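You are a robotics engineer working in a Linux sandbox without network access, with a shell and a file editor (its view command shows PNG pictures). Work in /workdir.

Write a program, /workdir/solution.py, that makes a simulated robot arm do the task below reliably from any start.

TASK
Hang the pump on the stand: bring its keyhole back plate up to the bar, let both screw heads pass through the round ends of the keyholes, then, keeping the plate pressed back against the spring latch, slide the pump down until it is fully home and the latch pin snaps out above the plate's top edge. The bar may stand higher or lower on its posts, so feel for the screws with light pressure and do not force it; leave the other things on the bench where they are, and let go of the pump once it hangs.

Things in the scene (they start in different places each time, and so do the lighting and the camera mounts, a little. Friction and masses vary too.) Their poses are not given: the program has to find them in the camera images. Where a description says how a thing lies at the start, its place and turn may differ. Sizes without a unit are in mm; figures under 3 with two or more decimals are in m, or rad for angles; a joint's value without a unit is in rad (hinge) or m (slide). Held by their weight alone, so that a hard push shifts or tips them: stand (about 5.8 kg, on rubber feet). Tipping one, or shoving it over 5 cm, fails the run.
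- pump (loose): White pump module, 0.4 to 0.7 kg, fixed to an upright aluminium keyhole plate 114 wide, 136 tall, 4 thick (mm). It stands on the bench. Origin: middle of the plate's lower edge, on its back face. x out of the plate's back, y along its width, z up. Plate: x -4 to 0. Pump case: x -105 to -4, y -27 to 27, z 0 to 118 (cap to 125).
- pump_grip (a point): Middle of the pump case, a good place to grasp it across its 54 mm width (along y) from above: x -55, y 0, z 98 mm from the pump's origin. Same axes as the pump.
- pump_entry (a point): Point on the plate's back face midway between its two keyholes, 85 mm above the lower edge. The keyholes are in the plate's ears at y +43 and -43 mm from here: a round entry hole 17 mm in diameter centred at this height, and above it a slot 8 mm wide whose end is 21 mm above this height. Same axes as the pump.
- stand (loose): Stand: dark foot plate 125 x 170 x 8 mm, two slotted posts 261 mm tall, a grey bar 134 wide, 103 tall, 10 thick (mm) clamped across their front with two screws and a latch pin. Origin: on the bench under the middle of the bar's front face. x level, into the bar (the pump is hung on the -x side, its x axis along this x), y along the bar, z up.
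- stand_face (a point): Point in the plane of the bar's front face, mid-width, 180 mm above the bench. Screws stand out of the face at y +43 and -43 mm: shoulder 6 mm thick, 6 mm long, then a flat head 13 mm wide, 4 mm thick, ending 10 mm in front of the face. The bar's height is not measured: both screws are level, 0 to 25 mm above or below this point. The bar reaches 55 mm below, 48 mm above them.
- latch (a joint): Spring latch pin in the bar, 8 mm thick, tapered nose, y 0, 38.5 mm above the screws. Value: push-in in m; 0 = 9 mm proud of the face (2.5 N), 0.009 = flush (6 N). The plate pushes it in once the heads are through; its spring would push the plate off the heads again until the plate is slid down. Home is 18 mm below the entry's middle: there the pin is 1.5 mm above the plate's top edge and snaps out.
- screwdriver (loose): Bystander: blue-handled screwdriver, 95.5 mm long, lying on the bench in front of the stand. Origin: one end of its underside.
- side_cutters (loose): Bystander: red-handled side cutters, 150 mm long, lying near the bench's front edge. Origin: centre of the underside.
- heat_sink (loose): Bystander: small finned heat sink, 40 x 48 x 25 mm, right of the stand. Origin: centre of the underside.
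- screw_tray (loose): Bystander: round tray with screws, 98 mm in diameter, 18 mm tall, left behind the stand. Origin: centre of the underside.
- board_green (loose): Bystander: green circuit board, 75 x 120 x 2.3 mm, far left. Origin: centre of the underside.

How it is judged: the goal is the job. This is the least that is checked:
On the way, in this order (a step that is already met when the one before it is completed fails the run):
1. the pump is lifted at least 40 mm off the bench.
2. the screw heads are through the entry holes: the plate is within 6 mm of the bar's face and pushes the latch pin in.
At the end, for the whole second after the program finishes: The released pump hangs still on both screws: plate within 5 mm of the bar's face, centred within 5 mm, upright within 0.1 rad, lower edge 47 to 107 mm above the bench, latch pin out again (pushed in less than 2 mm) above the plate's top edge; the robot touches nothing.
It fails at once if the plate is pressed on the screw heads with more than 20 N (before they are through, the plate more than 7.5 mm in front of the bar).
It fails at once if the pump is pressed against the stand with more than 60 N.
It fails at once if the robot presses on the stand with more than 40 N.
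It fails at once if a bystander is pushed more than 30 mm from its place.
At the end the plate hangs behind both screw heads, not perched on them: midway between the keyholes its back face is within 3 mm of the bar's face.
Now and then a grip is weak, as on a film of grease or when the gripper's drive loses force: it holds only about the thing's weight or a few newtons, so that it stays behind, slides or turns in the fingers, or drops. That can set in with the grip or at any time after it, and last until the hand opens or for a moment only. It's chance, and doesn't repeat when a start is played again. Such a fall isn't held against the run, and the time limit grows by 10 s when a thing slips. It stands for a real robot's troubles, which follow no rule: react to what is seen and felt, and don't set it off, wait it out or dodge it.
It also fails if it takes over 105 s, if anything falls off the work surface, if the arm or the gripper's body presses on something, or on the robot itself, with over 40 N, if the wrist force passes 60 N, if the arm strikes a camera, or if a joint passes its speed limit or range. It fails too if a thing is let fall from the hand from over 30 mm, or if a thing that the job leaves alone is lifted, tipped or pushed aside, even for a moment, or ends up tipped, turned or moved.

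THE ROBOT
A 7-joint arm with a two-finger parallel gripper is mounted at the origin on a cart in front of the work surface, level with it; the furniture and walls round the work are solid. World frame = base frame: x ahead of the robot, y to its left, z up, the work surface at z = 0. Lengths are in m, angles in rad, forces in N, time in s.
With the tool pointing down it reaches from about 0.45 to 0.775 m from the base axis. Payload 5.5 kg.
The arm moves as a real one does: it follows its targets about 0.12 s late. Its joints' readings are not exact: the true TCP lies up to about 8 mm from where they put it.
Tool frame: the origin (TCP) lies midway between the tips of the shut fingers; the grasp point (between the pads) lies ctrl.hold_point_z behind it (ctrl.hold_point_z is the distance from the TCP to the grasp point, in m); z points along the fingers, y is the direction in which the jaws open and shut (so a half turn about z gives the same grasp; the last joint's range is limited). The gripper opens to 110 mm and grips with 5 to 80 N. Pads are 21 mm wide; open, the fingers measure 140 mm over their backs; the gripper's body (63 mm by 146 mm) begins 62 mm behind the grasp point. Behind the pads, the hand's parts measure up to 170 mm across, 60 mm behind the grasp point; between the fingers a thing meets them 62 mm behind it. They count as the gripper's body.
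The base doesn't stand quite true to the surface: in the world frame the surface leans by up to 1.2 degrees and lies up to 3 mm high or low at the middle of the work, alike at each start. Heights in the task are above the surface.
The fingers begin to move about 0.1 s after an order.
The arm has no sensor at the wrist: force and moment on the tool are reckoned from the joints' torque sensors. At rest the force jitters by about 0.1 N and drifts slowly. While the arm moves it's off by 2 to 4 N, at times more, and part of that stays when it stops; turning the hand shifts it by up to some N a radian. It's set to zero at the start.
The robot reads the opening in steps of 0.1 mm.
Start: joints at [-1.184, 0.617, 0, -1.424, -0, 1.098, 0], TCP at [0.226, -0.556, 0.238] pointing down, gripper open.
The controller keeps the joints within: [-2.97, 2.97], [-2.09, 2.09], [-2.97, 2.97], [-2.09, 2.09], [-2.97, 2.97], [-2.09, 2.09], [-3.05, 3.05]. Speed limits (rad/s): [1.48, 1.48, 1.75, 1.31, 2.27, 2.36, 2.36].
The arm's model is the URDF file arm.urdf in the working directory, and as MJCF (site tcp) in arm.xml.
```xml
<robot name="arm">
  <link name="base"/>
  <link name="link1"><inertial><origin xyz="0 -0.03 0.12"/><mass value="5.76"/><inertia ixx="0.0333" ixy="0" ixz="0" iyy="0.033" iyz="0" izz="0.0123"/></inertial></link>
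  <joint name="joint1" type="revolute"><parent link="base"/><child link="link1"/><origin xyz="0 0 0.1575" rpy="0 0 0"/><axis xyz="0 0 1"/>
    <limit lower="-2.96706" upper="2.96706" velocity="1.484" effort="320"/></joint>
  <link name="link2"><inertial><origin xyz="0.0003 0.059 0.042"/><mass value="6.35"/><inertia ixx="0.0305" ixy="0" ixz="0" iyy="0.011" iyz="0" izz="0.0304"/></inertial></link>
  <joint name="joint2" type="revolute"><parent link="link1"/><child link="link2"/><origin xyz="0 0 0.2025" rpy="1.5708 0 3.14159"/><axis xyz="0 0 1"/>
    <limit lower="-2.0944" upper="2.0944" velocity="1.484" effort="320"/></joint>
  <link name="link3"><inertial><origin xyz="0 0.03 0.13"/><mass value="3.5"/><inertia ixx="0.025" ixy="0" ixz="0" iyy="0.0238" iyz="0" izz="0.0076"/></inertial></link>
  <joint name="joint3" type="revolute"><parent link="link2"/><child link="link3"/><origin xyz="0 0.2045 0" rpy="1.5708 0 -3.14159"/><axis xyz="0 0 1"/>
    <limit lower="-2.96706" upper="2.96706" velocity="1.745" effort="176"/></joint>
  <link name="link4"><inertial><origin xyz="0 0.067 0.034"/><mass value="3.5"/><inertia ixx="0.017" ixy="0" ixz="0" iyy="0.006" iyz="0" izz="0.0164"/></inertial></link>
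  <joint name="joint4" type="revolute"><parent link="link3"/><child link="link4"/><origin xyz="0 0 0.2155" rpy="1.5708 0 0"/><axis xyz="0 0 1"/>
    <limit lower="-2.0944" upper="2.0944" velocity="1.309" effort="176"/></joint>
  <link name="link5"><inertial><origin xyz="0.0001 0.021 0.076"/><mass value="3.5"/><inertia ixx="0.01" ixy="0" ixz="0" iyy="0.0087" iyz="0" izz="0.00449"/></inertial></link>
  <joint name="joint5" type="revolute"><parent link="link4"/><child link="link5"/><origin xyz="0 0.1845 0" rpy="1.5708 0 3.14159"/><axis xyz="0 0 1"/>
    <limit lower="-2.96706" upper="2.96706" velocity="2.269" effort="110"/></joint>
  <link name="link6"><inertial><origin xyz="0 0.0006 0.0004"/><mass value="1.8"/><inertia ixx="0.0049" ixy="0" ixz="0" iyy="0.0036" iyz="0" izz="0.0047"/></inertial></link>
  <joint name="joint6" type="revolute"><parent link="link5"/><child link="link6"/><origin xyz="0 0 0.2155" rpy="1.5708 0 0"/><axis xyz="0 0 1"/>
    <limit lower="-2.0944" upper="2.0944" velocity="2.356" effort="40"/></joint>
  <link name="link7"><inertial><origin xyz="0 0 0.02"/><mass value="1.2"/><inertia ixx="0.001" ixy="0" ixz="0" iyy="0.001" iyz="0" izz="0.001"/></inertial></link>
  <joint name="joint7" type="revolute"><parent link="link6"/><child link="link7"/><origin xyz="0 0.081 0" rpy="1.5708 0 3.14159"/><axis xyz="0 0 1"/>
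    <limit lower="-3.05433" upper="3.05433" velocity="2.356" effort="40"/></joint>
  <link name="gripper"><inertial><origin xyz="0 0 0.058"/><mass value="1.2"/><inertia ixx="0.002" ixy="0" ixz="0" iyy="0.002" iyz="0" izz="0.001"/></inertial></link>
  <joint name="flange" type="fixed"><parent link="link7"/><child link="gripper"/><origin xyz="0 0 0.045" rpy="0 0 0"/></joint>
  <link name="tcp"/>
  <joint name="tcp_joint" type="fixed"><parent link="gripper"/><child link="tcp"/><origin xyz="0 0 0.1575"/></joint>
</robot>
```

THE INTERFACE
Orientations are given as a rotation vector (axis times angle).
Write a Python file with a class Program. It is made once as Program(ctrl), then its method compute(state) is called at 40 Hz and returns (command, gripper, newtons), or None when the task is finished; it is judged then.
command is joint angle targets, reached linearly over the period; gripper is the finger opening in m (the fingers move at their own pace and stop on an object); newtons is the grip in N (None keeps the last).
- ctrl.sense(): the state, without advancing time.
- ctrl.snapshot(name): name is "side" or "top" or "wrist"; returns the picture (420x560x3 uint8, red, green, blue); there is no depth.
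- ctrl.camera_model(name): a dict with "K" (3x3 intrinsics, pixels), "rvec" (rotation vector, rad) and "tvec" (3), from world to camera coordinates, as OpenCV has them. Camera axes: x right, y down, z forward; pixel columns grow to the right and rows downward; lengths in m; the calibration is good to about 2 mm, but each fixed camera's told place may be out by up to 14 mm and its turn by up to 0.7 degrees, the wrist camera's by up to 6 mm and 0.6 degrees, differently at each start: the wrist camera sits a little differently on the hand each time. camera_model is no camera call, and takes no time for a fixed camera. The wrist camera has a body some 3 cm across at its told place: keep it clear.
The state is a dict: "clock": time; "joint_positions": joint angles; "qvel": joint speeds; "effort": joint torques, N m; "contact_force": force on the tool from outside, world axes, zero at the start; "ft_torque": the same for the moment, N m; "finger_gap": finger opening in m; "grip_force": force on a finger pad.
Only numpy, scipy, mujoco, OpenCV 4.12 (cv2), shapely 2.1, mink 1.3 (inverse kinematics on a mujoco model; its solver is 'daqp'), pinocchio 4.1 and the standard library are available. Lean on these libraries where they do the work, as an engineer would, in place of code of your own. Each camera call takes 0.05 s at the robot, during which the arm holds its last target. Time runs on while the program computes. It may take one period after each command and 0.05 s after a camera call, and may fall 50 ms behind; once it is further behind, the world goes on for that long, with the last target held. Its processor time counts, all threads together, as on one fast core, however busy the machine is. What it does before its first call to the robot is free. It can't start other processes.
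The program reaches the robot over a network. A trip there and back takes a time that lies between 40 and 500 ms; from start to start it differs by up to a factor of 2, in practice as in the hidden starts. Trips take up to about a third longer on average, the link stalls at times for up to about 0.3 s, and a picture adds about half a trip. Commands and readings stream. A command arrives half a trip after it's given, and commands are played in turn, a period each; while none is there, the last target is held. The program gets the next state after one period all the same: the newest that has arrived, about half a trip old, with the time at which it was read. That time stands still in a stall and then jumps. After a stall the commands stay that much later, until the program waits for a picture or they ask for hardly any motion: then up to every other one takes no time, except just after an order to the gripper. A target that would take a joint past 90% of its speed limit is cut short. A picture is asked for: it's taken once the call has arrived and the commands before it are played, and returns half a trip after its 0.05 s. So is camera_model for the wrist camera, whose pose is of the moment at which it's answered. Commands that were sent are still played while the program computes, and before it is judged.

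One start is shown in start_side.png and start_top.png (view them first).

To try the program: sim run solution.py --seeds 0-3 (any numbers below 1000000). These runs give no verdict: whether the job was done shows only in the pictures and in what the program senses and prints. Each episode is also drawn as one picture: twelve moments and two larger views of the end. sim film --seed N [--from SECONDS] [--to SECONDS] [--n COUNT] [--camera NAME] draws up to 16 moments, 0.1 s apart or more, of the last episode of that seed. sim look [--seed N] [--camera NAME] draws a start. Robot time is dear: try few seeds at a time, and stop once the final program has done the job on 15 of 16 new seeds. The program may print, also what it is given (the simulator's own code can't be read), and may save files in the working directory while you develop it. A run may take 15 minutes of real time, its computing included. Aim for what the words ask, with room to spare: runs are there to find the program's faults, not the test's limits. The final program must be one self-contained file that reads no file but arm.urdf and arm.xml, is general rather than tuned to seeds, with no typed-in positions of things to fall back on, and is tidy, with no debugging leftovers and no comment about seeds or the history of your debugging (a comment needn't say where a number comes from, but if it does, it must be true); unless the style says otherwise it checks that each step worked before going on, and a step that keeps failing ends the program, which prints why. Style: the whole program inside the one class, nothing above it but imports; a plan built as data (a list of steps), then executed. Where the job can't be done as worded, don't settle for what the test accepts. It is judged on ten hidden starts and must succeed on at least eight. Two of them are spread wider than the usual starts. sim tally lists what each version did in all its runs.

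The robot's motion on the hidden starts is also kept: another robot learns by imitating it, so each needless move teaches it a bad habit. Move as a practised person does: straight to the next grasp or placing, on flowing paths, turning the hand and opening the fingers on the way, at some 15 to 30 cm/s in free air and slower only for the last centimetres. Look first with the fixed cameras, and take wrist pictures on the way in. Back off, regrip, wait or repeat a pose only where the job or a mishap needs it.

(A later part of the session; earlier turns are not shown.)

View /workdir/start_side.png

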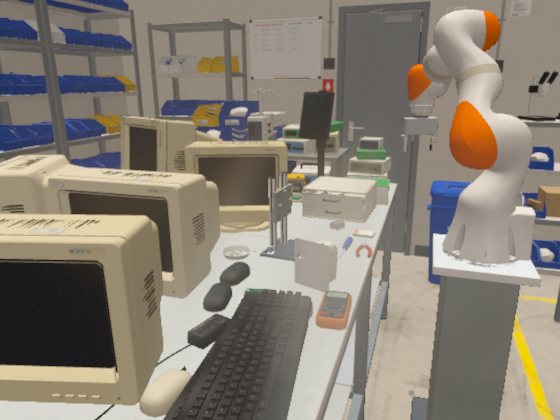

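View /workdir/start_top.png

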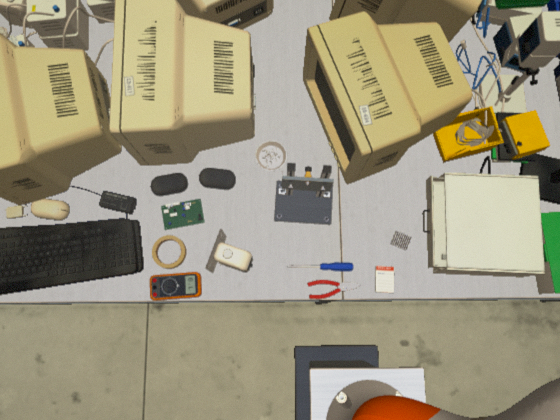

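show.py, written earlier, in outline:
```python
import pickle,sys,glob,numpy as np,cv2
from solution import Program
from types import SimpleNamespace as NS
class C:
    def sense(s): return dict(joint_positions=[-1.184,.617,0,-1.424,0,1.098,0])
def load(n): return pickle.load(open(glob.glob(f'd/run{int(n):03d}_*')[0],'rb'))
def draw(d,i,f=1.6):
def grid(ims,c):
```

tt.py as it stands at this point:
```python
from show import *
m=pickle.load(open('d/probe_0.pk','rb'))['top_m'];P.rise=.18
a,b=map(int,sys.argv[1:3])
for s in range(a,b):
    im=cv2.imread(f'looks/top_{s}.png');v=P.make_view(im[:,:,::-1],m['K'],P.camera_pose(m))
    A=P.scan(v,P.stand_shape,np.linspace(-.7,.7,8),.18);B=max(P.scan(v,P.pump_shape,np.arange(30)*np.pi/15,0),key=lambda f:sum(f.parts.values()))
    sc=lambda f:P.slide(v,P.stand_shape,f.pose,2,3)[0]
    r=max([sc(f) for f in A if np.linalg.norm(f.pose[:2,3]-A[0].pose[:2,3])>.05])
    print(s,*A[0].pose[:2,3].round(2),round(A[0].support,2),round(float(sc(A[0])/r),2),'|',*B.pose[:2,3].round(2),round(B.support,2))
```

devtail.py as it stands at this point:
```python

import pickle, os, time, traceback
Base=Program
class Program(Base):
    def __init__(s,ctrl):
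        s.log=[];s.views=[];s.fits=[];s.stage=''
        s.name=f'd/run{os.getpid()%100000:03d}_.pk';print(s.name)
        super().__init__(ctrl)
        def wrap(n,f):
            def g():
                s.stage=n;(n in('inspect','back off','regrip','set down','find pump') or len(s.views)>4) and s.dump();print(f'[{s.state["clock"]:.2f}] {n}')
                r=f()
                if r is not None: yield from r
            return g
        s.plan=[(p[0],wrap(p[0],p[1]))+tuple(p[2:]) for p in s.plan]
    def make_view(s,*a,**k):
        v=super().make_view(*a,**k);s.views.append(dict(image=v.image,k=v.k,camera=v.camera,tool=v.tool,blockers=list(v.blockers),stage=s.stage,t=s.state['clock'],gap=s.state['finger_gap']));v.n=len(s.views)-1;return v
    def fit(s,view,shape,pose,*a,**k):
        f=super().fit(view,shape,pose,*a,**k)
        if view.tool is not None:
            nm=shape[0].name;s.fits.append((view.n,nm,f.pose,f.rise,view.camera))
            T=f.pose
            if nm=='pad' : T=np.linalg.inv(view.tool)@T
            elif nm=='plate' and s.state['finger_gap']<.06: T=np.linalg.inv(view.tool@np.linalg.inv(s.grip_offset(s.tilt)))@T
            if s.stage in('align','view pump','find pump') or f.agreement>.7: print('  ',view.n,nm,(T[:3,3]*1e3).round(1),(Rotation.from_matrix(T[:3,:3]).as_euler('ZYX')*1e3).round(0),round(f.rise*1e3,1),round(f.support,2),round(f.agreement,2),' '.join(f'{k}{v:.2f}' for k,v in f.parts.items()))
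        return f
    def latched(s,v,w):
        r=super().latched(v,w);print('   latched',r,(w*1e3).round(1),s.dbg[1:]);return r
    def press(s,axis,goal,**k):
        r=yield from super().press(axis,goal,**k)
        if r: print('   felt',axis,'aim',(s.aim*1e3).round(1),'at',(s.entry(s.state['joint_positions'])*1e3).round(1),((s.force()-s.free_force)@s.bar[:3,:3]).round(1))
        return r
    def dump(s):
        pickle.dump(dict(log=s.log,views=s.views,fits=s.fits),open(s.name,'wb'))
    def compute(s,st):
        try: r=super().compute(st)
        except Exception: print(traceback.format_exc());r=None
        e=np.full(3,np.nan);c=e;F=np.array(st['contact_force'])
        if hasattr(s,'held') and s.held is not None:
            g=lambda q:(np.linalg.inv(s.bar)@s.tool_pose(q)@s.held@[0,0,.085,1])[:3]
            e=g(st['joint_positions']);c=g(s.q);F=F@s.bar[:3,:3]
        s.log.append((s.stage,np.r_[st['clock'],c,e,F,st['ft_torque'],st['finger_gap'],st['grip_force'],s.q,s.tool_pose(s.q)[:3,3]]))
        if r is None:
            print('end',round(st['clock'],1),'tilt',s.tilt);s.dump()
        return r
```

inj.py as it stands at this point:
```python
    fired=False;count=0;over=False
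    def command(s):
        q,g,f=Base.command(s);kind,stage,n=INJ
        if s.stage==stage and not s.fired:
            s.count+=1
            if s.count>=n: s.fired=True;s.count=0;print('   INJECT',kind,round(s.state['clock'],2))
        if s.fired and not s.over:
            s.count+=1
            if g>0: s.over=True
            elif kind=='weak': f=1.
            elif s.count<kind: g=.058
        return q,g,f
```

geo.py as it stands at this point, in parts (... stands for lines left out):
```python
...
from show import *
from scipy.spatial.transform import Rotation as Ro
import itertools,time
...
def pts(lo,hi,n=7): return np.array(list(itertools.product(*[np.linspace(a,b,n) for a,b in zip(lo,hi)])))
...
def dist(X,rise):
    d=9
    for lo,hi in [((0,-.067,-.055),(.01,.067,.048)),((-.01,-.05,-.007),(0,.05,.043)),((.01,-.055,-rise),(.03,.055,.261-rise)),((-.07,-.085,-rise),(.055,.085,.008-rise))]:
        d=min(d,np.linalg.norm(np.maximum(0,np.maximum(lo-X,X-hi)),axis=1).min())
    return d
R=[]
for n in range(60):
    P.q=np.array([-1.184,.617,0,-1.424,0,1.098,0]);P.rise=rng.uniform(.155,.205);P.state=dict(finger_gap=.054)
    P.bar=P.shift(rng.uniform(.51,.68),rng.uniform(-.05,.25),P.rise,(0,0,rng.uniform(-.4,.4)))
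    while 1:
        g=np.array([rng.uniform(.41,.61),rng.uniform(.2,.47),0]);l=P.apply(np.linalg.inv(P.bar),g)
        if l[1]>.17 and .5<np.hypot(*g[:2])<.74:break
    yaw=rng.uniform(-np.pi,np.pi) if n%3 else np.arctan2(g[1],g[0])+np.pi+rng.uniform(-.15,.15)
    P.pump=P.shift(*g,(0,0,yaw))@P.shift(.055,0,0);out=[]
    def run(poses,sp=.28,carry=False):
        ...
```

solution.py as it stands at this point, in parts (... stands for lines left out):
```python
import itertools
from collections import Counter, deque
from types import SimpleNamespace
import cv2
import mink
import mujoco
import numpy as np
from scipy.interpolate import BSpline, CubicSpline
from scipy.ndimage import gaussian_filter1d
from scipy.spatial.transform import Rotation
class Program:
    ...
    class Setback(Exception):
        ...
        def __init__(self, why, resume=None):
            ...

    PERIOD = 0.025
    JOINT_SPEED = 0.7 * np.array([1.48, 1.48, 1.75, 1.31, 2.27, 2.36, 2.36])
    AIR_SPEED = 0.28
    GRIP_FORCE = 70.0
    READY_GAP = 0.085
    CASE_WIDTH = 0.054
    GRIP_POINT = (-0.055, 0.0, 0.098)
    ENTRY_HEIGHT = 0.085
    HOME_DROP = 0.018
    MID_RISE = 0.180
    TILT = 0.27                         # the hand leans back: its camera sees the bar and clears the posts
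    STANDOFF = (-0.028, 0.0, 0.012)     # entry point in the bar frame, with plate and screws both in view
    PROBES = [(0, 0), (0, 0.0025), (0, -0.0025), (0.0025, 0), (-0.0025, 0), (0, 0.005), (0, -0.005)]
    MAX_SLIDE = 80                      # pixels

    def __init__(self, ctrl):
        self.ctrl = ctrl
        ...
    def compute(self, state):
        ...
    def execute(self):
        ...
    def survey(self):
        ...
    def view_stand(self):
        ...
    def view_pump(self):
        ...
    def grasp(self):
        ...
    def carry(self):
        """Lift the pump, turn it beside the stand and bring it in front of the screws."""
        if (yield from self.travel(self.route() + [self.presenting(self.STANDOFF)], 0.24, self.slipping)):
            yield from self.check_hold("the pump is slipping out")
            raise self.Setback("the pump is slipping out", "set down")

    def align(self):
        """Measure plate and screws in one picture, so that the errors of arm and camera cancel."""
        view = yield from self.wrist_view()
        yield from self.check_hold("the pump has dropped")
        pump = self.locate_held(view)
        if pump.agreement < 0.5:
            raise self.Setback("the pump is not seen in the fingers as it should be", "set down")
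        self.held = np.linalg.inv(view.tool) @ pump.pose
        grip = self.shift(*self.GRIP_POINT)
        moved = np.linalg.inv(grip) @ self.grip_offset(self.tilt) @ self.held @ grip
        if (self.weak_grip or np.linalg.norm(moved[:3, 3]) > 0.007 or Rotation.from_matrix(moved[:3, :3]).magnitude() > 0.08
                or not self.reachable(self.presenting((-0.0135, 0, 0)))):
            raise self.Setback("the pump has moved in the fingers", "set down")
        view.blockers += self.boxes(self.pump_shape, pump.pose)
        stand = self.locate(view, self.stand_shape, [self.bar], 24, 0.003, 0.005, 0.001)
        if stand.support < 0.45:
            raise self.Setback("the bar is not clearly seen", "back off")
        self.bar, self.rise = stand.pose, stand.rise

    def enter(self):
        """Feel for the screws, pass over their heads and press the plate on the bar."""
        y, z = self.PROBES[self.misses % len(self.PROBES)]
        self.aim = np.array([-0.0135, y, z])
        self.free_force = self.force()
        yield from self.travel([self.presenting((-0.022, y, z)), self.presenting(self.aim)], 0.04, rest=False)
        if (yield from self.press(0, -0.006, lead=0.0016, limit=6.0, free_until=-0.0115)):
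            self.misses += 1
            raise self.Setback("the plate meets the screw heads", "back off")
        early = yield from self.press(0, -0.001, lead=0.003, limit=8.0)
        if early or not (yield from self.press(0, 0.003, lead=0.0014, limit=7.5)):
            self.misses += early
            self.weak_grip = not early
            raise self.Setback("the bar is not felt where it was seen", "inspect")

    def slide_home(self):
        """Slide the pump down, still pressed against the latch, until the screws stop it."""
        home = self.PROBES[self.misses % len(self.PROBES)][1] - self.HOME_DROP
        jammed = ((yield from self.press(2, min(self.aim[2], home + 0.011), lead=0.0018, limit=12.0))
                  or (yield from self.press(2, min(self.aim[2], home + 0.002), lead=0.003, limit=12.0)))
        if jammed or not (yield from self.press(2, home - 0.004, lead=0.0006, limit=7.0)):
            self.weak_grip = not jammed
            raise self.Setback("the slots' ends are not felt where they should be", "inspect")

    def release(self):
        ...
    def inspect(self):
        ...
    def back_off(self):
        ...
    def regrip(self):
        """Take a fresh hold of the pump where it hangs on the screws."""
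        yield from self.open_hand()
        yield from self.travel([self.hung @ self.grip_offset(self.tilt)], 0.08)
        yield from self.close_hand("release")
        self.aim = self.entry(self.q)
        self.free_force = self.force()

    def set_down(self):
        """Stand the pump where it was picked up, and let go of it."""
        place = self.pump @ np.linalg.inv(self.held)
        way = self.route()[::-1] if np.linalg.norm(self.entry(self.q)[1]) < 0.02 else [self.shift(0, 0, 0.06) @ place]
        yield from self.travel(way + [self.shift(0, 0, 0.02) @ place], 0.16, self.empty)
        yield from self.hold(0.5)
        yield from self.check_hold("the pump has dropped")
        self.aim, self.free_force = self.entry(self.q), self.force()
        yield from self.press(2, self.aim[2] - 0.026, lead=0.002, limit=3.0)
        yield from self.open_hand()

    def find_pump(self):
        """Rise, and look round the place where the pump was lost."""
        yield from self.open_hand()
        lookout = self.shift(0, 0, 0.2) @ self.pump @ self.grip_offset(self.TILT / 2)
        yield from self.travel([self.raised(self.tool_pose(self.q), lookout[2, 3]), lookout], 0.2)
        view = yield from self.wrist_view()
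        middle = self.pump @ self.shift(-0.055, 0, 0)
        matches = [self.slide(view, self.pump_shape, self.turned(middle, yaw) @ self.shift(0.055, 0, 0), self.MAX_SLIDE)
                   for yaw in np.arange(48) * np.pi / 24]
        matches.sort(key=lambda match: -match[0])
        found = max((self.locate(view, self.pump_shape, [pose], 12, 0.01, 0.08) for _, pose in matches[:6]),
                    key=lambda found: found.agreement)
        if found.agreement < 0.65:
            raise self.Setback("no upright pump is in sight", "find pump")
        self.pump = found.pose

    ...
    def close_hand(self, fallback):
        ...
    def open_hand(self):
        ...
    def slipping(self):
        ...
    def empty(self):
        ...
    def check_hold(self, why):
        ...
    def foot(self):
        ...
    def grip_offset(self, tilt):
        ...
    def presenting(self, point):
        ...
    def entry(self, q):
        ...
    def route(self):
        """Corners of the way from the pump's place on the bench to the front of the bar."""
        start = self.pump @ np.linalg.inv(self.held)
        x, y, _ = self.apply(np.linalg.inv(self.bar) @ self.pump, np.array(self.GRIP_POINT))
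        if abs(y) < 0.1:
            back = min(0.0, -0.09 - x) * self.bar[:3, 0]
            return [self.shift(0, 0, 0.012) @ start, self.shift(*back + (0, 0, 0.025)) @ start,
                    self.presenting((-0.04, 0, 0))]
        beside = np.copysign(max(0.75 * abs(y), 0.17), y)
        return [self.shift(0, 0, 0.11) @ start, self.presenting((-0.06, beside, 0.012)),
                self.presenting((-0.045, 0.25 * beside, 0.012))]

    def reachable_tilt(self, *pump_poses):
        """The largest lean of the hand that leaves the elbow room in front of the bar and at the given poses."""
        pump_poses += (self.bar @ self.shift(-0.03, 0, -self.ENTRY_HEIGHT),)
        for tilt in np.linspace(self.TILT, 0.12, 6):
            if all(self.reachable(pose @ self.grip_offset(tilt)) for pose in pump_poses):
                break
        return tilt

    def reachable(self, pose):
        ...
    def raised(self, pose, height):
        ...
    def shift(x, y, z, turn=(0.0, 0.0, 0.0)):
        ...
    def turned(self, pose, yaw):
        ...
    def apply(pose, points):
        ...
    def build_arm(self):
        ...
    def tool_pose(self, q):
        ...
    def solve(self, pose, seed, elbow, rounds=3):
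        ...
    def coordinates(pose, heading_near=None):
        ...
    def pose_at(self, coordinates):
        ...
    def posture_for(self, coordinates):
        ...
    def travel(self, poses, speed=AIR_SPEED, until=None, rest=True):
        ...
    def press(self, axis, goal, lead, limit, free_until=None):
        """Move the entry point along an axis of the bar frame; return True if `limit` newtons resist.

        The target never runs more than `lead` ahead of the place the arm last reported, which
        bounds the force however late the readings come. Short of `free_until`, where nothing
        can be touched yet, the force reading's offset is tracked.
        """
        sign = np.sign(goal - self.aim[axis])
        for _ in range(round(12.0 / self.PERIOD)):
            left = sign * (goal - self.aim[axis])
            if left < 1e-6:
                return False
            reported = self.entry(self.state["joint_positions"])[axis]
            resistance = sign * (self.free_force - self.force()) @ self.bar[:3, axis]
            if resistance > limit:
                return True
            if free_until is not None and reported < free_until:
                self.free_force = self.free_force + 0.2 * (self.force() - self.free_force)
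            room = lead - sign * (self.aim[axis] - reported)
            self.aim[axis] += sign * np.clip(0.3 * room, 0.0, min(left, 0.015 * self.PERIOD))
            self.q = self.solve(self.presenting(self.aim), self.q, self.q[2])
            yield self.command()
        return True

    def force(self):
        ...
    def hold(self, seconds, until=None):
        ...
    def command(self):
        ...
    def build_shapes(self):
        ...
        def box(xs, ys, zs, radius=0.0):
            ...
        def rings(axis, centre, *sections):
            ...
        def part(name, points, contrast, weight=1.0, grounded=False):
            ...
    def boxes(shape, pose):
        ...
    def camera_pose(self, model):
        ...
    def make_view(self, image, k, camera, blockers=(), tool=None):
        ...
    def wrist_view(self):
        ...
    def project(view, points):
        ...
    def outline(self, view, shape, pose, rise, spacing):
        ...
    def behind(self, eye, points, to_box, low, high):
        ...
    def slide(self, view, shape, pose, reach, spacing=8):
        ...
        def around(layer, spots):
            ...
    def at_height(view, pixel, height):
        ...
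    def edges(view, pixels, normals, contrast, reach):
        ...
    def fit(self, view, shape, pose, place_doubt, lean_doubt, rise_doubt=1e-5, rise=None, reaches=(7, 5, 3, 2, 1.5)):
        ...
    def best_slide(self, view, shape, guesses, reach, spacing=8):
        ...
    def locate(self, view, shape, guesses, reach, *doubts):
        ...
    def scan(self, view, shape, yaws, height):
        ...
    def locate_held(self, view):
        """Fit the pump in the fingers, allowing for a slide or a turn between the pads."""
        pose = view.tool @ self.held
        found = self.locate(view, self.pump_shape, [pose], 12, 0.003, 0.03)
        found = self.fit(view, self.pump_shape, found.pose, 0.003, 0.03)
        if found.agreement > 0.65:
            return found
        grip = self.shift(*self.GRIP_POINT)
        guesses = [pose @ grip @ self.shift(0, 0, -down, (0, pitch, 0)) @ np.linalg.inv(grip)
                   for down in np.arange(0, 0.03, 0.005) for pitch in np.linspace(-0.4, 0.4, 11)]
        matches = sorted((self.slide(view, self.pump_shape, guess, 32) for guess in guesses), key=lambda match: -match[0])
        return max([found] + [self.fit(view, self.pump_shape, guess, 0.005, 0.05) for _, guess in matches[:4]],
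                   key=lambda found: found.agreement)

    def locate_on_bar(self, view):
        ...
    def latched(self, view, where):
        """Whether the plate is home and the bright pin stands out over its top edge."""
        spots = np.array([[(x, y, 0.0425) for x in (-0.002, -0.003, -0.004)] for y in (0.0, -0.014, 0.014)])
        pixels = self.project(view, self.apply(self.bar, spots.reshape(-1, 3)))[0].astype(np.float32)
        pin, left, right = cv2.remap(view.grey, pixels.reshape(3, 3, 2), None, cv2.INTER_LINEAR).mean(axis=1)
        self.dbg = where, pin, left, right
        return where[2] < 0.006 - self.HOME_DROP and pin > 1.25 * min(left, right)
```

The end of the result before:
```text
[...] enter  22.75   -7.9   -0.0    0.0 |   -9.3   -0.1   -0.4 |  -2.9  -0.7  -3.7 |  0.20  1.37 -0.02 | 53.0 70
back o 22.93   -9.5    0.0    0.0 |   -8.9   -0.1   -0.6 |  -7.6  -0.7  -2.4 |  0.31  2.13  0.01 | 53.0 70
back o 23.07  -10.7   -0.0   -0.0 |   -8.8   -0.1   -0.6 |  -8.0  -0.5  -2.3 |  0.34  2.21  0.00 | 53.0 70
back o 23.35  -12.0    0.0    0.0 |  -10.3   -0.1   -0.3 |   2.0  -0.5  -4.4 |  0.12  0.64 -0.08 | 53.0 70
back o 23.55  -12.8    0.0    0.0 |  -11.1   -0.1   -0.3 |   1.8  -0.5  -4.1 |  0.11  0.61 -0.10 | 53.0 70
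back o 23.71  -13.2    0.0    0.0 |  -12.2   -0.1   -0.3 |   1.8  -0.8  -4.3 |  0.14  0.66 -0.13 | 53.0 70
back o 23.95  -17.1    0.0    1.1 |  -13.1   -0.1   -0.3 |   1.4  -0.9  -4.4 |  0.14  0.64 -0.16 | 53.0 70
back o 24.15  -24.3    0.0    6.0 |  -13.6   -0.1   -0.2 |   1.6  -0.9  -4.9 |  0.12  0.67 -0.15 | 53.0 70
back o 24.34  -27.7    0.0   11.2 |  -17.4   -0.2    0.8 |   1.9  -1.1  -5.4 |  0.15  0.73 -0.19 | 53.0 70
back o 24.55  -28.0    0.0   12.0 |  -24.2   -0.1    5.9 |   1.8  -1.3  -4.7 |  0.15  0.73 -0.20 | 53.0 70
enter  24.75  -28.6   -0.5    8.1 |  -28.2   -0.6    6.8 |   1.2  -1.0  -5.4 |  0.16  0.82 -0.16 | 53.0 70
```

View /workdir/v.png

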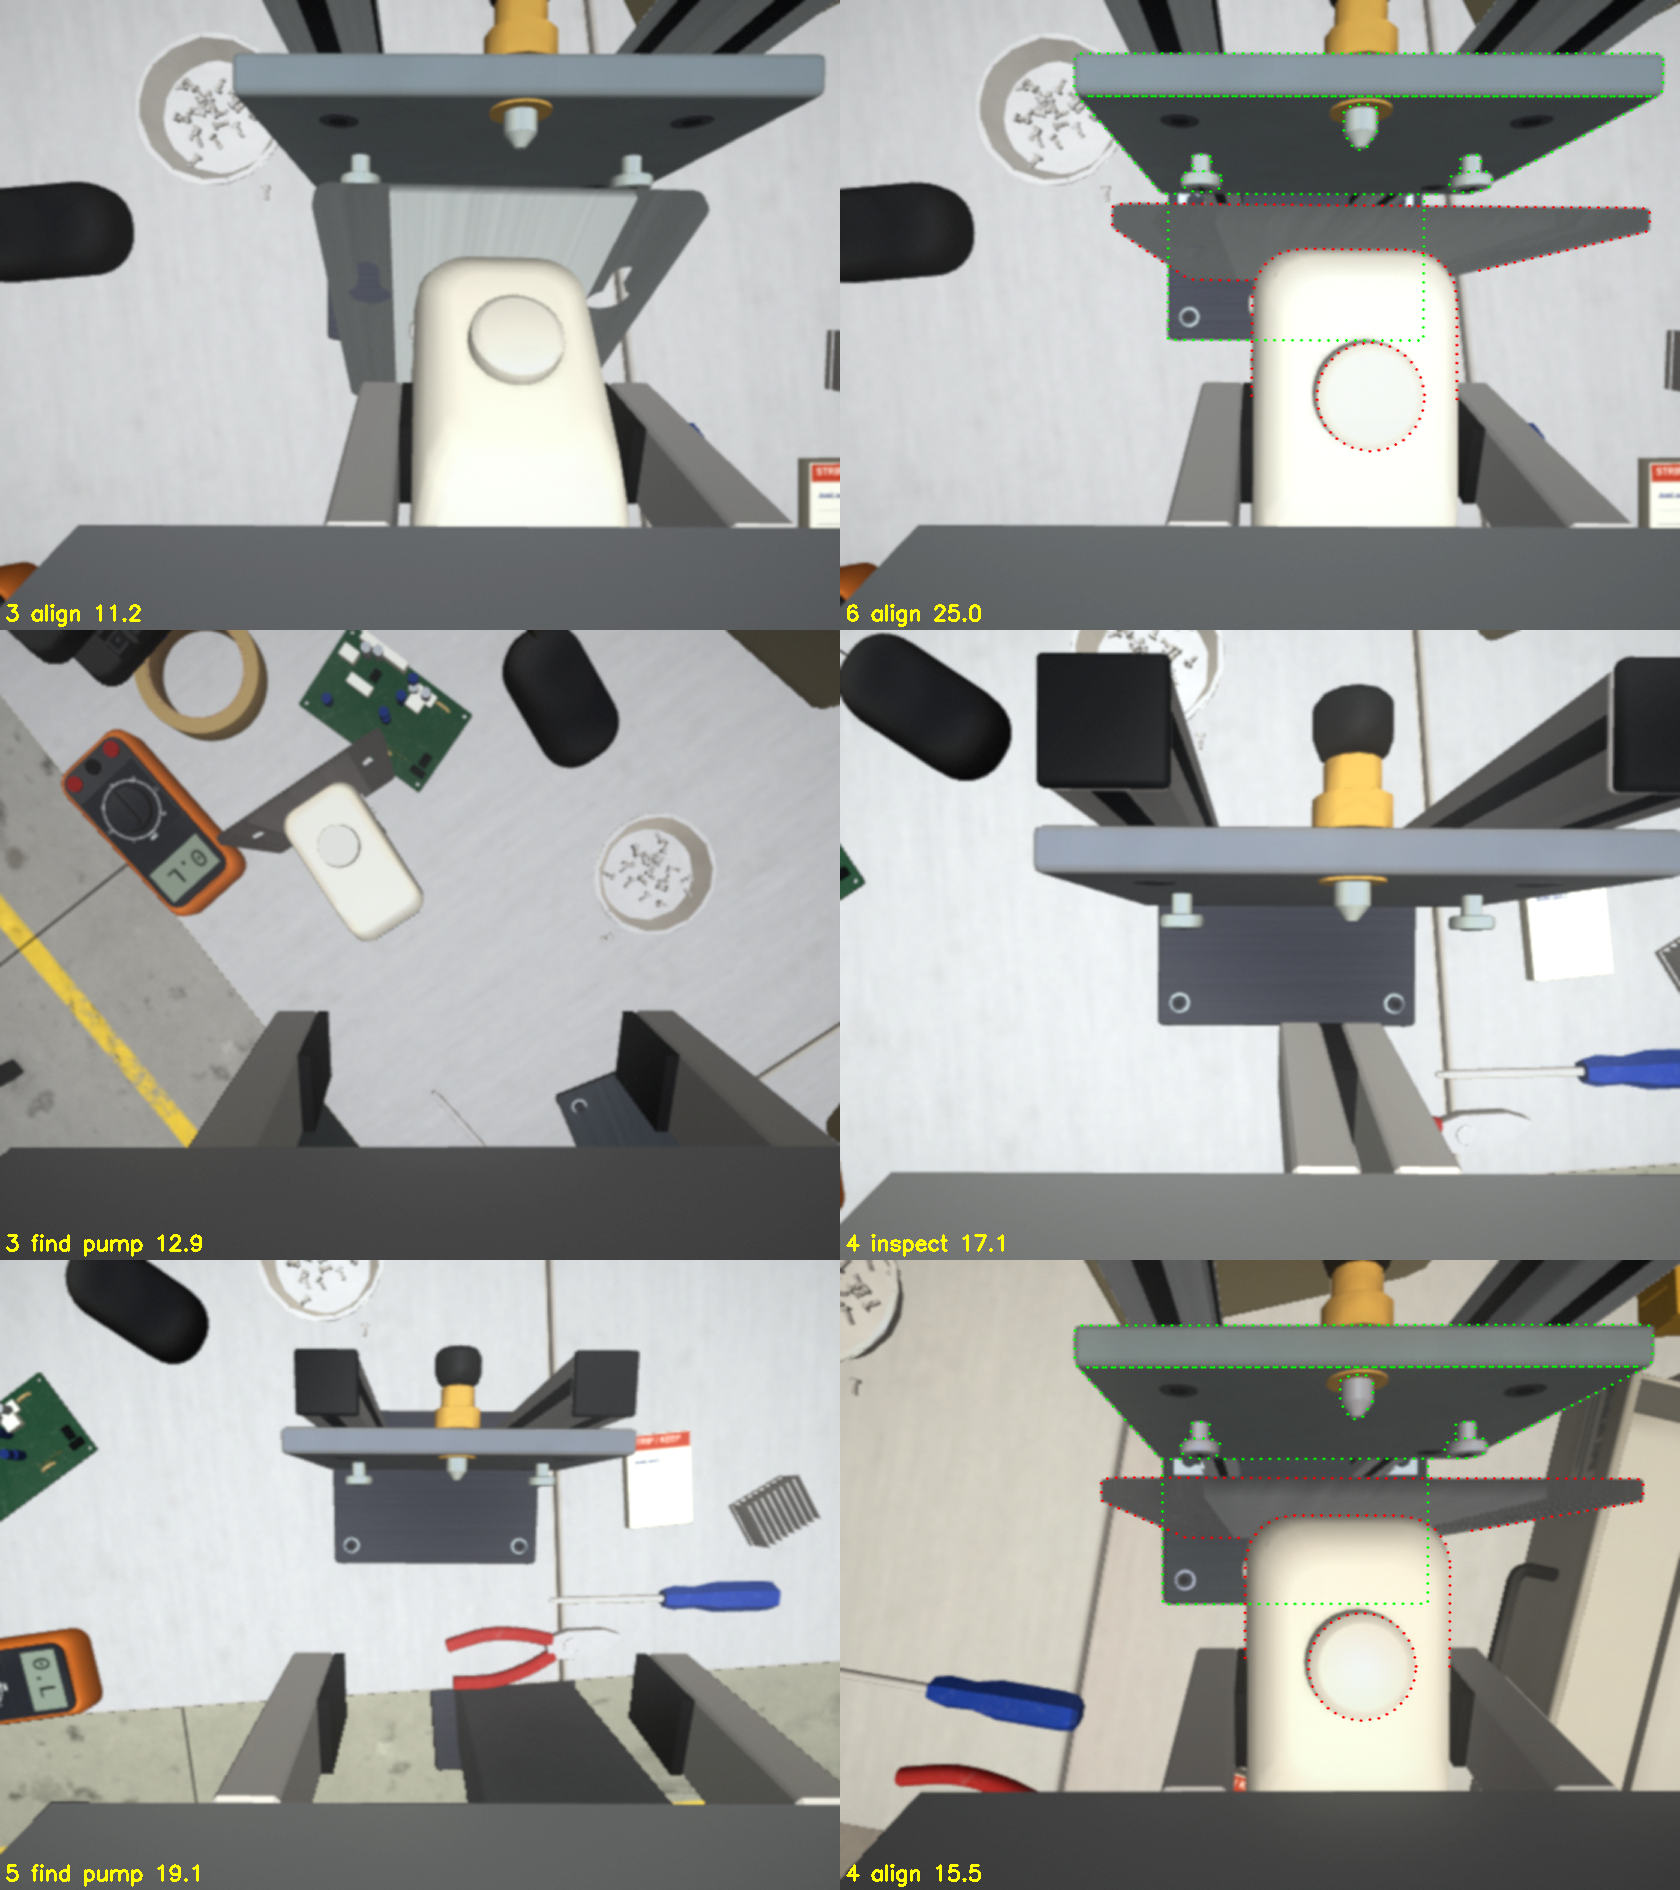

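```bash
cd /workdir; sim film --seed 16 --from 14.4 --to 16.2 --n 12 --camera side; sim tally
```

```text
picture: /workdir/pics/part_0_16.png
version 1, probe.py: 2 runs, on seeds 0-1; peak wrist force 0 N, highest fall 0 mm, largest shift of a thing to be left alone 0 mm
version 2, explore.py: 1 runs, on seeds 0; peak wrist force 3 N, highest fall 0 mm, largest shift of a thing to be left alone 0 mm
version 3, dev.py: 1 runs, on seeds 0; peak wrist force 26 N, highest fall 0 mm, largest shift of a thing to be left alone 0 mm
version 4, dev.py: 4 runs, on seeds 1-4; peak wrist force 62 N, highest fall 0 mm, largest shift of a thing to be left alone 24 mm
version 5, dev.py: 8 runs, on seeds 5-12; peak wrist force 29 N, highest fall 0 mm, largest shift of a thing to be left alone 0 mm
version 6, i1.py: 1 runs, on seeds 13; peak wrist force 26 N, highest fall 0 mm, largest shift of a thing to be left alone 0 mm
version 7, i2.py: 1 runs, on seeds 14; peak wrist force 26 N, highest fall 0 mm, largest shift of a thing to be left alone 0 mm
version 8, i3.py: 1 runs, on seeds 15; peak wrist force 24 N, highest fall 78 mm, largest shift of a thing to be left alone 3 mm
version 9, i4.py: 1 runs, on seeds 16; peak wrist force 8 N, highest fall 866 mm, largest shift of a thing to be left alone 0 mm
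The program as it stands hasn't run.
```

View /workdir/pics/part_0_16.png

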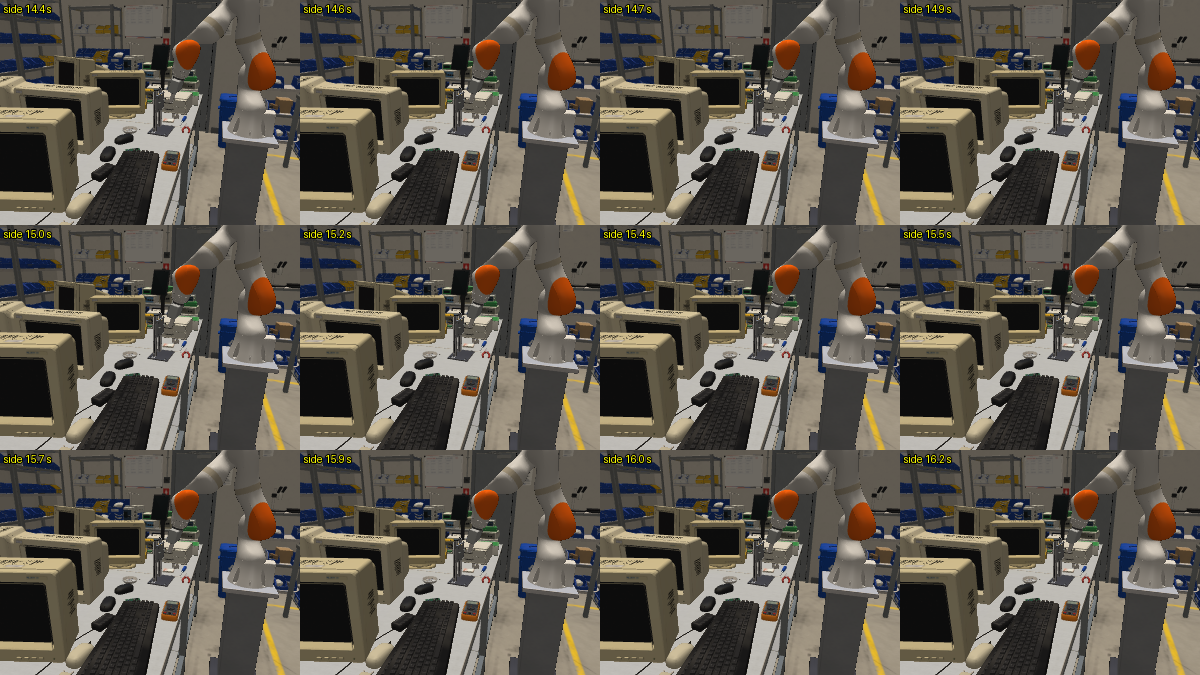

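```bash
cd /workdir; cat > t7.py <<'E'
from show import *
d=pickle.load(open('d/probe_0.pk','rb'));ims=[]
for n in('top','side'):
    m=d[n+'_m'];V=P.make_view(d[n],m['K'],P.camera_pose(m));im=cv2.resize(d[n][:,:,::-1],None,fx=2.5,fy=2.5,interpolation=cv2.INTER_CUBIC)
    for x,c in((.70,(0,0,255)),(.75,(0,200,0)),(.80,(255,0,0))):
        for z in(0,.35):
            X=np.array([(x,y,z) for y in np.arange(-.1,.81,.1)]);u=P.project(V,X)[0]*2.5
            cv2.polylines(im,[u.astype(int)],False,c,1)
            for a,b in zip(u,X): cv2.circle(im,tuple(a.astype(int)),3,c,-1); x==.7 and cv2.putText(im,f'{b[1]:.1f}',tuple(a.astype(int)+[0,16]),0,.45,c,1)
    ims.append(im[100:800] if n=='top' else im[200:900])
grid(ims,1)
E
python t7.py
```

View /workdir/v.png

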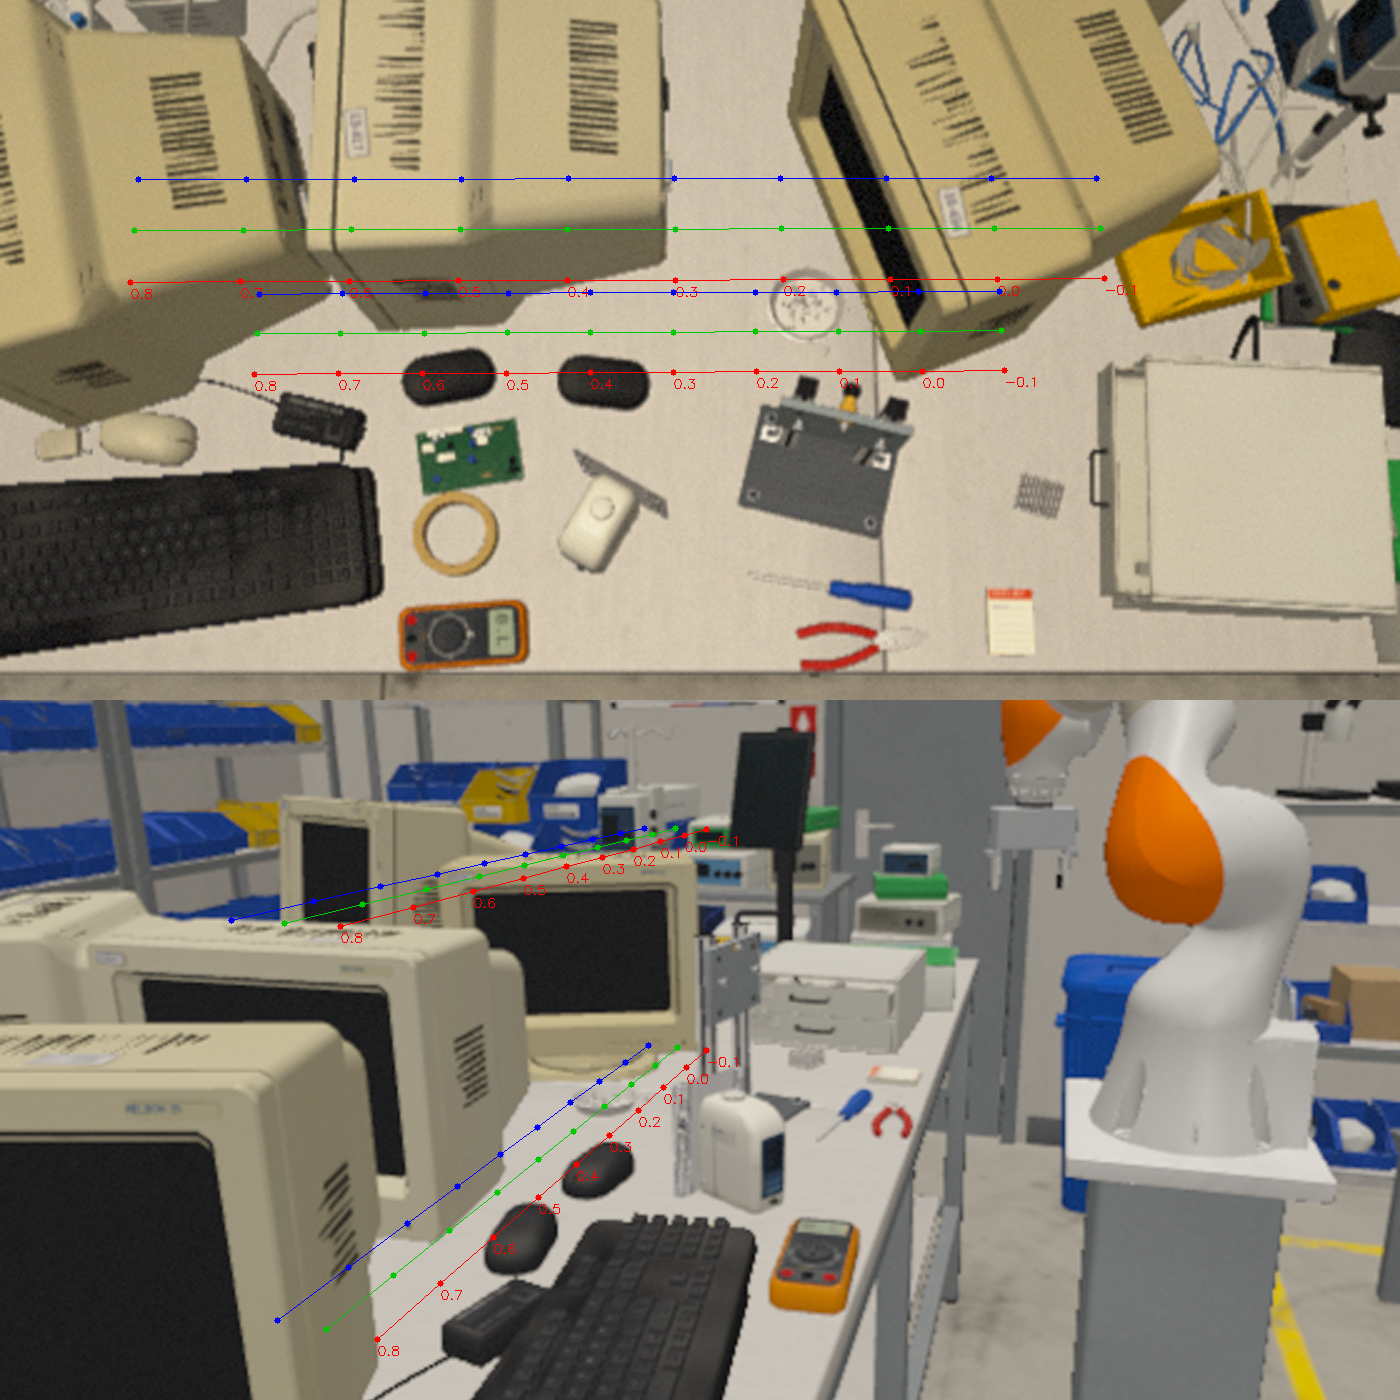

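```bash
cd /workdir; export OMP_NUM_THREADS=1 OPENBLAS_NUM_THREADS=1; python - <<'E'
exec(open('ed.py').read())
rep("    GRIP_POINT = (-0.055, 0.0, 0.098)\n","    GRIP_POINT = (-0.045, 0.0, 0.098)   # towards the plate, whose weight draws the centre of mass forward\n")
rep("TILT = 0.27 ","TILT = 0.34 ")
rep("np.linspace(self.TILT, 0.12, 6)","np.linspace(self.TILT, 0.16, 7)")
rep('''        self.held = np.linalg.inv(view.tool) @ pump.pose
        grip =''','''        believed, self.held = self.entry(self.q), np.linalg.inv(view.tool) @ pump.pose
        if np.linalg.norm(self.entry(self.q) - believed) > 0.0015:
            self.misses = 0
        grip =''')
a=s.index("        early = yield from");b=s.index("    def slide_home")
s=s[:a]+'''        felt = ((yield from self.press(0, 0.0, lead=0.003, limit=9.0))
                or (yield from self.press(0, 0.003, lead=0.0012, limit=7.5)))
        if not felt or self.aim[0] < -0.001:
            self.misses += felt
            self.weak_grip = not felt
            raise self.Setback("the bar is not felt where it was seen", "inspect")

'''+s[b:]
a=s.index("        jammed = (");b=s.index("        if jammed or")
s=s[:a]+'''        jammed = yield from self.press(2, min(self.aim[2], home + 0.0015), lead=0.0014, limit=10.0)
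'''+s[b:]
a=s.index("    def set_down");b=s.index("    def find_pump")
s=s[:a]+'''    def set_down(self):
        """Stand the pump where it was picked up, and let go of it."""
        above = self.shift(0, 0, 0.05) @ self.pump @ self.grip_offset(self.tilt)
        way = self.route()[::-1] if abs(self.entry(self.q)[1]) < 0.02 else [self.raised(above, self.tool_pose(self.q)[2, 3])]
        yield from self.travel(way + [above], 0.2, self.empty)
        view = yield from self.wrist_view()
        yield from self.check_hold("the pump has dropped")
        self.free_force = self.force()
        found, room = self.locate_held(view), 0.05
        if found.agreement > 0.5:
            corners = np.vstack([part.points for part in self.pump_shape])
            clearance = self.apply(np.linalg.inv(self.pump) @ found.pose, corners)[:, 2].min()
            room = min(clearance, 0.006)
            yield from self.travel([self.shift(0, 0, room - clearance) @ above], 0.08)
        self.aim = self.entry(self.q)
        yield from self.press(2, self.aim[2] - room - 0.008, lead=0.0012, limit=4.0)
        yield from self.open_hand()

'''+s[b:]
rep("        start = self.pump @ np.linalg.inv(self.held)\n","        start = self.pump @ self.grip_offset(self.tilt)\n")
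rep('''            reported = self.entry(self.state''','''            if self.empty():
                yield from self.check_hold("the pump has dropped")
            reported = self.entry(self.state''')
rep("np.linspace(-0.4, 0.4, 11)","np.linspace(-0.28, 0.42, 11)")
rep('''        if (yield from self.travel(self.route() + [self.presenting(self.STANDOFF)], 0.24, self.slipping)):
            yield from self.check_hold("the pump is slipping out")''','''        if (yield from self.travel(self.route() + [self.presenting(self.STANDOFF)], 0.24, self.slipping)):
            yield from self.check_hold("the pump has dropped")''')
rep("        self.dbg = where, pin, left, right\n","")
save()
s=open('devtail.py').read()
s=s.replace(",s.dbg[1:])",")")
open('devtail.py','w').write(s)
s=open('inj.py').read()
s=s.replace("            elif s.count<kind: g=.058","            elif kind=='limp': g,f=GAP,1.\n            elif s.count<kind: g=.056")
open('inj.py','w').write(s)
E
sed -i "s/P.shift(.055,0,0);out/P.shift(.055,0,0);out/" geo.py; python geo.py 2 | tail -22; python geo.py 1 | head -8 | cut -c1-110
mk(){ (cat solution.py devtail.py inj.py; echo "INJ=$2") > $1.py; }; mk i1 "('weak','carry',1)"; mk i2 "('weak','enter',60)"; mk i3 "('weak','slide home',30)"; mk i4 "(24,'enter',20)"
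for k in 1 2 3 4; do sim run i$k.py --seeds $((16+k)) | grep -v '^    \[.*\(survey\|view stand\)$'; done
```

```text
28 [0.54 0.08 0.16] [ 0.09  0.18 -0.16] 0.6 0.19 0.0 clr [97. 10. 64. 18. 34. 14.] acc [3. 2. 1. 5. 0. 0.] err [0. 0. 0. 0. 0. 0.] [0. 0. 0. 0. 0. 0.]
49 [0.52 0.05 0.16] [ 0.1   0.38 -0.16] -0.4 0.16 -0.0 clr [ 97.  45. 232.  17.  34.  12.] acc [3. 5. 1. 3. 0. 0.] err [0.  0.  0.  0.6 0.  0. ] [0. 0. 0. 4. 0. 0.]
[[ 2.73 75.31  0.42  2.4   0.    0.  ]
 [ 1.48  9.59  0.38  2.08  0.    0.  ]
 [ 1.12 35.62  0.12  0.95  0.    0.  ]
 [ 1.88 15.23  0.33  2.47  0.    0.  ]
 [ 1.05 32.35  0.05  0.31  0.    0.  ]
 [ 1.15 12.4   0.05  0.32  0.    0.  ]]
[[  3.65 111.87   0.61   3.35   0.     0.  ]
 [  3.3  111.52   0.7    6.61   0.     0.  ]
 [  1.12 298.47   0.21   1.5    0.     0.  ]
 [  4.1   18.     0.7   10.24   0.61   4.3 ]
 [  1.05  35.65   0.07   0.42   0.     0.  ]
 [  1.15  22.91   0.07   0.42   0.     0.  ]]
12 [0.54 0.25 0.18] [-0.05  0.17 -0.18] 3.9 0.34 -0.16 clr [98. 43. 38.  8. 34. 21.] acc [3. 7. 1. 5. 0. 0.] e
25 [0.52 0.01 0.19] [ 0.04  0.23 -0.19] 2.8 0.16 0.0 clr [106.  41.  79.  18.  36.  20.] acc [3. 7. 1. 9. 0. 0
[[ 2.58 72.55  0.41  2.39  0.    0.  ]
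 [ 1.5  27.9   0.29  1.93  0.    0.  ]
 [ 1.12 33.36  0.11  0.95  0.    0.  ]
 [ 1.82  8.02  0.33  2.91  0.    0.  ]
 [ 1.05 33.96  0.05  0.31  0.    0.  ]
 [ 1.15 18.3   0.06  0.34  0.    0.  ]]
seed 17: ran (23.19 s, 0.92 s of it while the program computed)
  peaks (forces smoothed over 0.04 s; joint_speed as a share of its limit): {'wrist_N': 10.26, 'joint_speed': 0.7}
  printed:
    d/run3842_.pk
    [4.38] view pump
       2 plate [475.2 255.2   1.9] [-1881.   -32.    -4.] 182.8 0.99 0.93 plate1.00 case0.90 cap0.89
    [7.17] grasp
    [8.72] carry
       INJECT weak 8.72
    [11.05] align
       3 plate [-4.1  0.2 -0.9] [-7. 39. 16.] 182.8 0.67 0.83 plate0.66 case0.88 cap0.97
       3 plate [-4.1  0.3 -0.9] [-7. 40. 16.] 182.8 0.67 0.82 plate0.66 case0.84 cap0.97
       3 bar [579.7 103.6 186.7] [-96.  14. -26.] 183.0 0.69 0.44 bar0.65 crease0.97 pin0.54 foot0.94 head0.52 shoulder0.78
    [11.50] enter
       felt 0 aim [0. 0. 0.] at [-1.5 -0.2 -0.6] [-7.6  0.2  0.5]
    [16.00] slide home
       felt 2 aim [  0.    0.  -18.2] at [ -0.1  -0.  -17.7] [-3.3  1.3  7.3]
    [20.05] release
       4 case [575.8 101.1  81.7] [-95.  15. -25.] 183.0 0.8 0.81 case0.80 cap0.82
       4 case [575.9 100.7  80.7] [-99.  15. -25.] 183.0 0.92 0.9 case0.95 cap0.84
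       latched True [ -1.4  -1.  -20.8]
    the pump hangs on both screws, latched
    end 21.5 tilt 0.34
seed 17 drawn, picture: /workdir/pics/film_21_17.png
1 run
seed 18: ran (21.37 s, 0.83 s of it while the program computed)
  peaks (forces smoothed over 0.04 s; joint_speed as a share of its limit): {'wrist_N': 11.0, 'joint_speed': 0.7}
  printed:
    d/run3862_.pk
    [4.33] view pump
       2 plate [522.4 268.2  -2.5] [799.  24.  -2.] 191.6 0.99 0.91 plate1.00 case0.92 cap0.82
    [6.38] grasp
    [7.92] carry
    [10.26] align
       3 plate [ 0.3 -0.2  0.4] [ 0.  2. -0.] 191.6 0.72 0.77 plate0.73 case0.60 cap0.97
       3 plate [ 0.3 -0.1  0.4] [0. 2. 1.] 191.6 0.72 0.76 plate0.73 case0.58 cap0.97
       3 bar [567.1  37.5 193.5] [-221.   12.  -24.] 191.3 0.75 0.49 bar0.69 crease0.96 pin0.39 foot0.95 head0.36 shoulder0.70 post0.82
    [10.70] enter
       INJECT weak 12.25
       felt 0 aim [0. 0. 0.] at [-1.8 -0.2 -0.6] [-7.7 -1.   0.9]
    [14.78] slide home
       felt 2 aim [  0.   0. -18.] at [ -0.2  -0.1 -17.6] [-2.7 -1.   7.3]
    [18.30] release
       4 case [562.9  35.4  86.4] [-225.   13.  -23.] 191.3 0.86 0.79 case0.93 cap0.66
       latched True [ -1.9  -0.8 -22.1]
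    the pump hangs on both screws, latched
    end 19.7 tilt 0.34
seed 18 drawn, picture: /workdir/pics/film_22_18.png
1 run
seed 19: ran (24.36 s, 1.16 s of it while the program computed)
  peaks (forces smoothed over 0.04 s; joint_speed as a share of its limit): {'wrist_N': 11.7, 'joint_speed': 0.49}
  printed:
    d/run3882_.pk
    [5.58] view pump
       2 plate [470.8 329.4  -3.1] [-104.    1.  -22.] 176.5 0.99 0.93 plate1.00 case0.95 cap0.84
    [7.71] grasp
    [9.33] carry
    [10.84] align
       3 plate [-0.1 -0.2  0.7] [-1.  1.  2.] 176.5 0.73 0.81 plate0.73 case0.70 cap0.99
       3 plate [-0.1 -0.2  0.7] [-1.  1.  2.] 176.5 0.73 0.8 plate0.72 case0.72 cap0.97
       3 bar [650.1 209.3 175. ] [-233.    5.  -24.] 176.2 0.72 0.53 bar0.65 crease0.97 pin0.33 foot1.00 head0.45 shoulder1.00 post0.90
    [11.35] enter
       felt 0 aim [1. 0. 0.] at [-0.1 -0.1 -0.5] [-7.6  0.2  0.6]
    [16.57] slide home
       INJECT weak 17.29
       felt 2 aim [  1.    0.  -18.8] at [  0.7  -0.1 -18.3] [-5.1 -1.   7.2]
    [21.08] release
       4 case [646.9 207.5  69.4] [-233.    6.  -23.] 176.2 0.74 0.72 case0.76 cap0.68
       4 case [647.  207.1  68.4] [-235.    6.  -23.] 176.2 0.83 0.84 case0.82 cap0.86
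       latched True [ -1.7  -0.5 -21.6]
    the pump hangs on both screws, latched
    end 22.6 tilt 0.34
seed 19 drawn, picture: /workdir/pics/film_23_19.png
1 run
seed 20: ran (18.09 s, 1.6 s of it while the program computed)
  peaks (forces smoothed over 0.04 s; joint_speed as a share of its limit): {'wrist_N': 7.43, 'joint_speed': 0.5}
  printed:
    d/run3903_.pk
    [4.42] view pump
       2 plate [538.1 324.4  -4.8] [166.  21. -22.] 195.4 0.97 0.78 plate0.99 case0.93 cap0.42
    [7.08] grasp
    [8.69] carry
    [10.74] align
       3 plate [0.9 0.5 1.4] [-1. -0.  6.] 195.4 0.74 0.72 plate0.74 case0.75 cap0.67
       3 plate [0.9 0.6 1.4] [-1. -0.  7.] 195.4 0.74 0.71 plate0.74 case0.75 cap0.65
       3 bar [585.7  59.1 196.5] [ -1.  23. -20.] 195.3 0.77 0.5 bar0.73 crease0.99 pin0.29 foot1.00 head0.43 shoulder0.70 post0.87
    [11.23] enter
       INJECT 24 11.78
    enter: the pump has dropped; next: find pump
    [12.86] find pump
       4 plate [526.7  31.5   2.6] [ -1.  52. -54.] 195.3 0.41 0.26 plate0.43 case0.36 cap0.00
       4 plate [491.1  81.8   0. ] [-94. 100. -40.] 195.3 0.16 0.23 plate0.14 case0.42 cap0.15
       4 plate [442.7  88.5   3.3] [3127.  -19.   35.] 195.3 0.3 0.27 plate0.28 case0.38 cap0.15
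       4 plate [5.214e+02 1.170e+02 1.000e-01] [474.  16.  -0.] 195.3 0.26 0.17 plate0.28 case0.12 cap0.11
       4 plate [442.8  46.1   3.3] [-2582.   -44.    18.] 195.3 0.14 0.18 plate0.12 case0.25 cap0.15
       4 plate [486.6 -91.4   2.3] [-1408.   -28.   -18.] 195.3 0.3 0.26 plate0.34 case0.16 cap0.27
    find pump: no upright pump is in sight; next: find pump
    [14.94] find pump
       5 plate [527.5  31.8   0.9] [-1. 48. -9.] 195.3 0.37 0.23 plate0.38 case0.32 cap0.00
       5 plate [442.7  85.3   4. ] [3129.  -23.   30.] 195.3 0.26 0.24 plate0.24 case0.32 cap0.15
       5 plate [491.   82.2   1.5] [-106.   85.  -64.] 195.3 0.2 0.26 plate0.18 case0.44 cap0.15
       5 plate [ 5.308e+02  1.012e+02 -2.000e-01] [478.  10.   5.] 195.3 0.26 0.23 plate0.24 case0.46 cap0.00
       5 plate [442.3  46.8   3.9] [-2581.   -49.     4.] 195.3 0.15 0.17 plate0.13 case0.24 cap0.15
       5 plate [431.9  97.9   3. ] [2981.  -30.   32.] 195.3 0.29 0.22 plate0.30 case0.24 cap0.11
    find pump: no upright pump is in sight; giving up
    end 16.1 tilt 0.34
seed 20 drawn, picture: /workdir/pics/film_24_20.png
1 run
```

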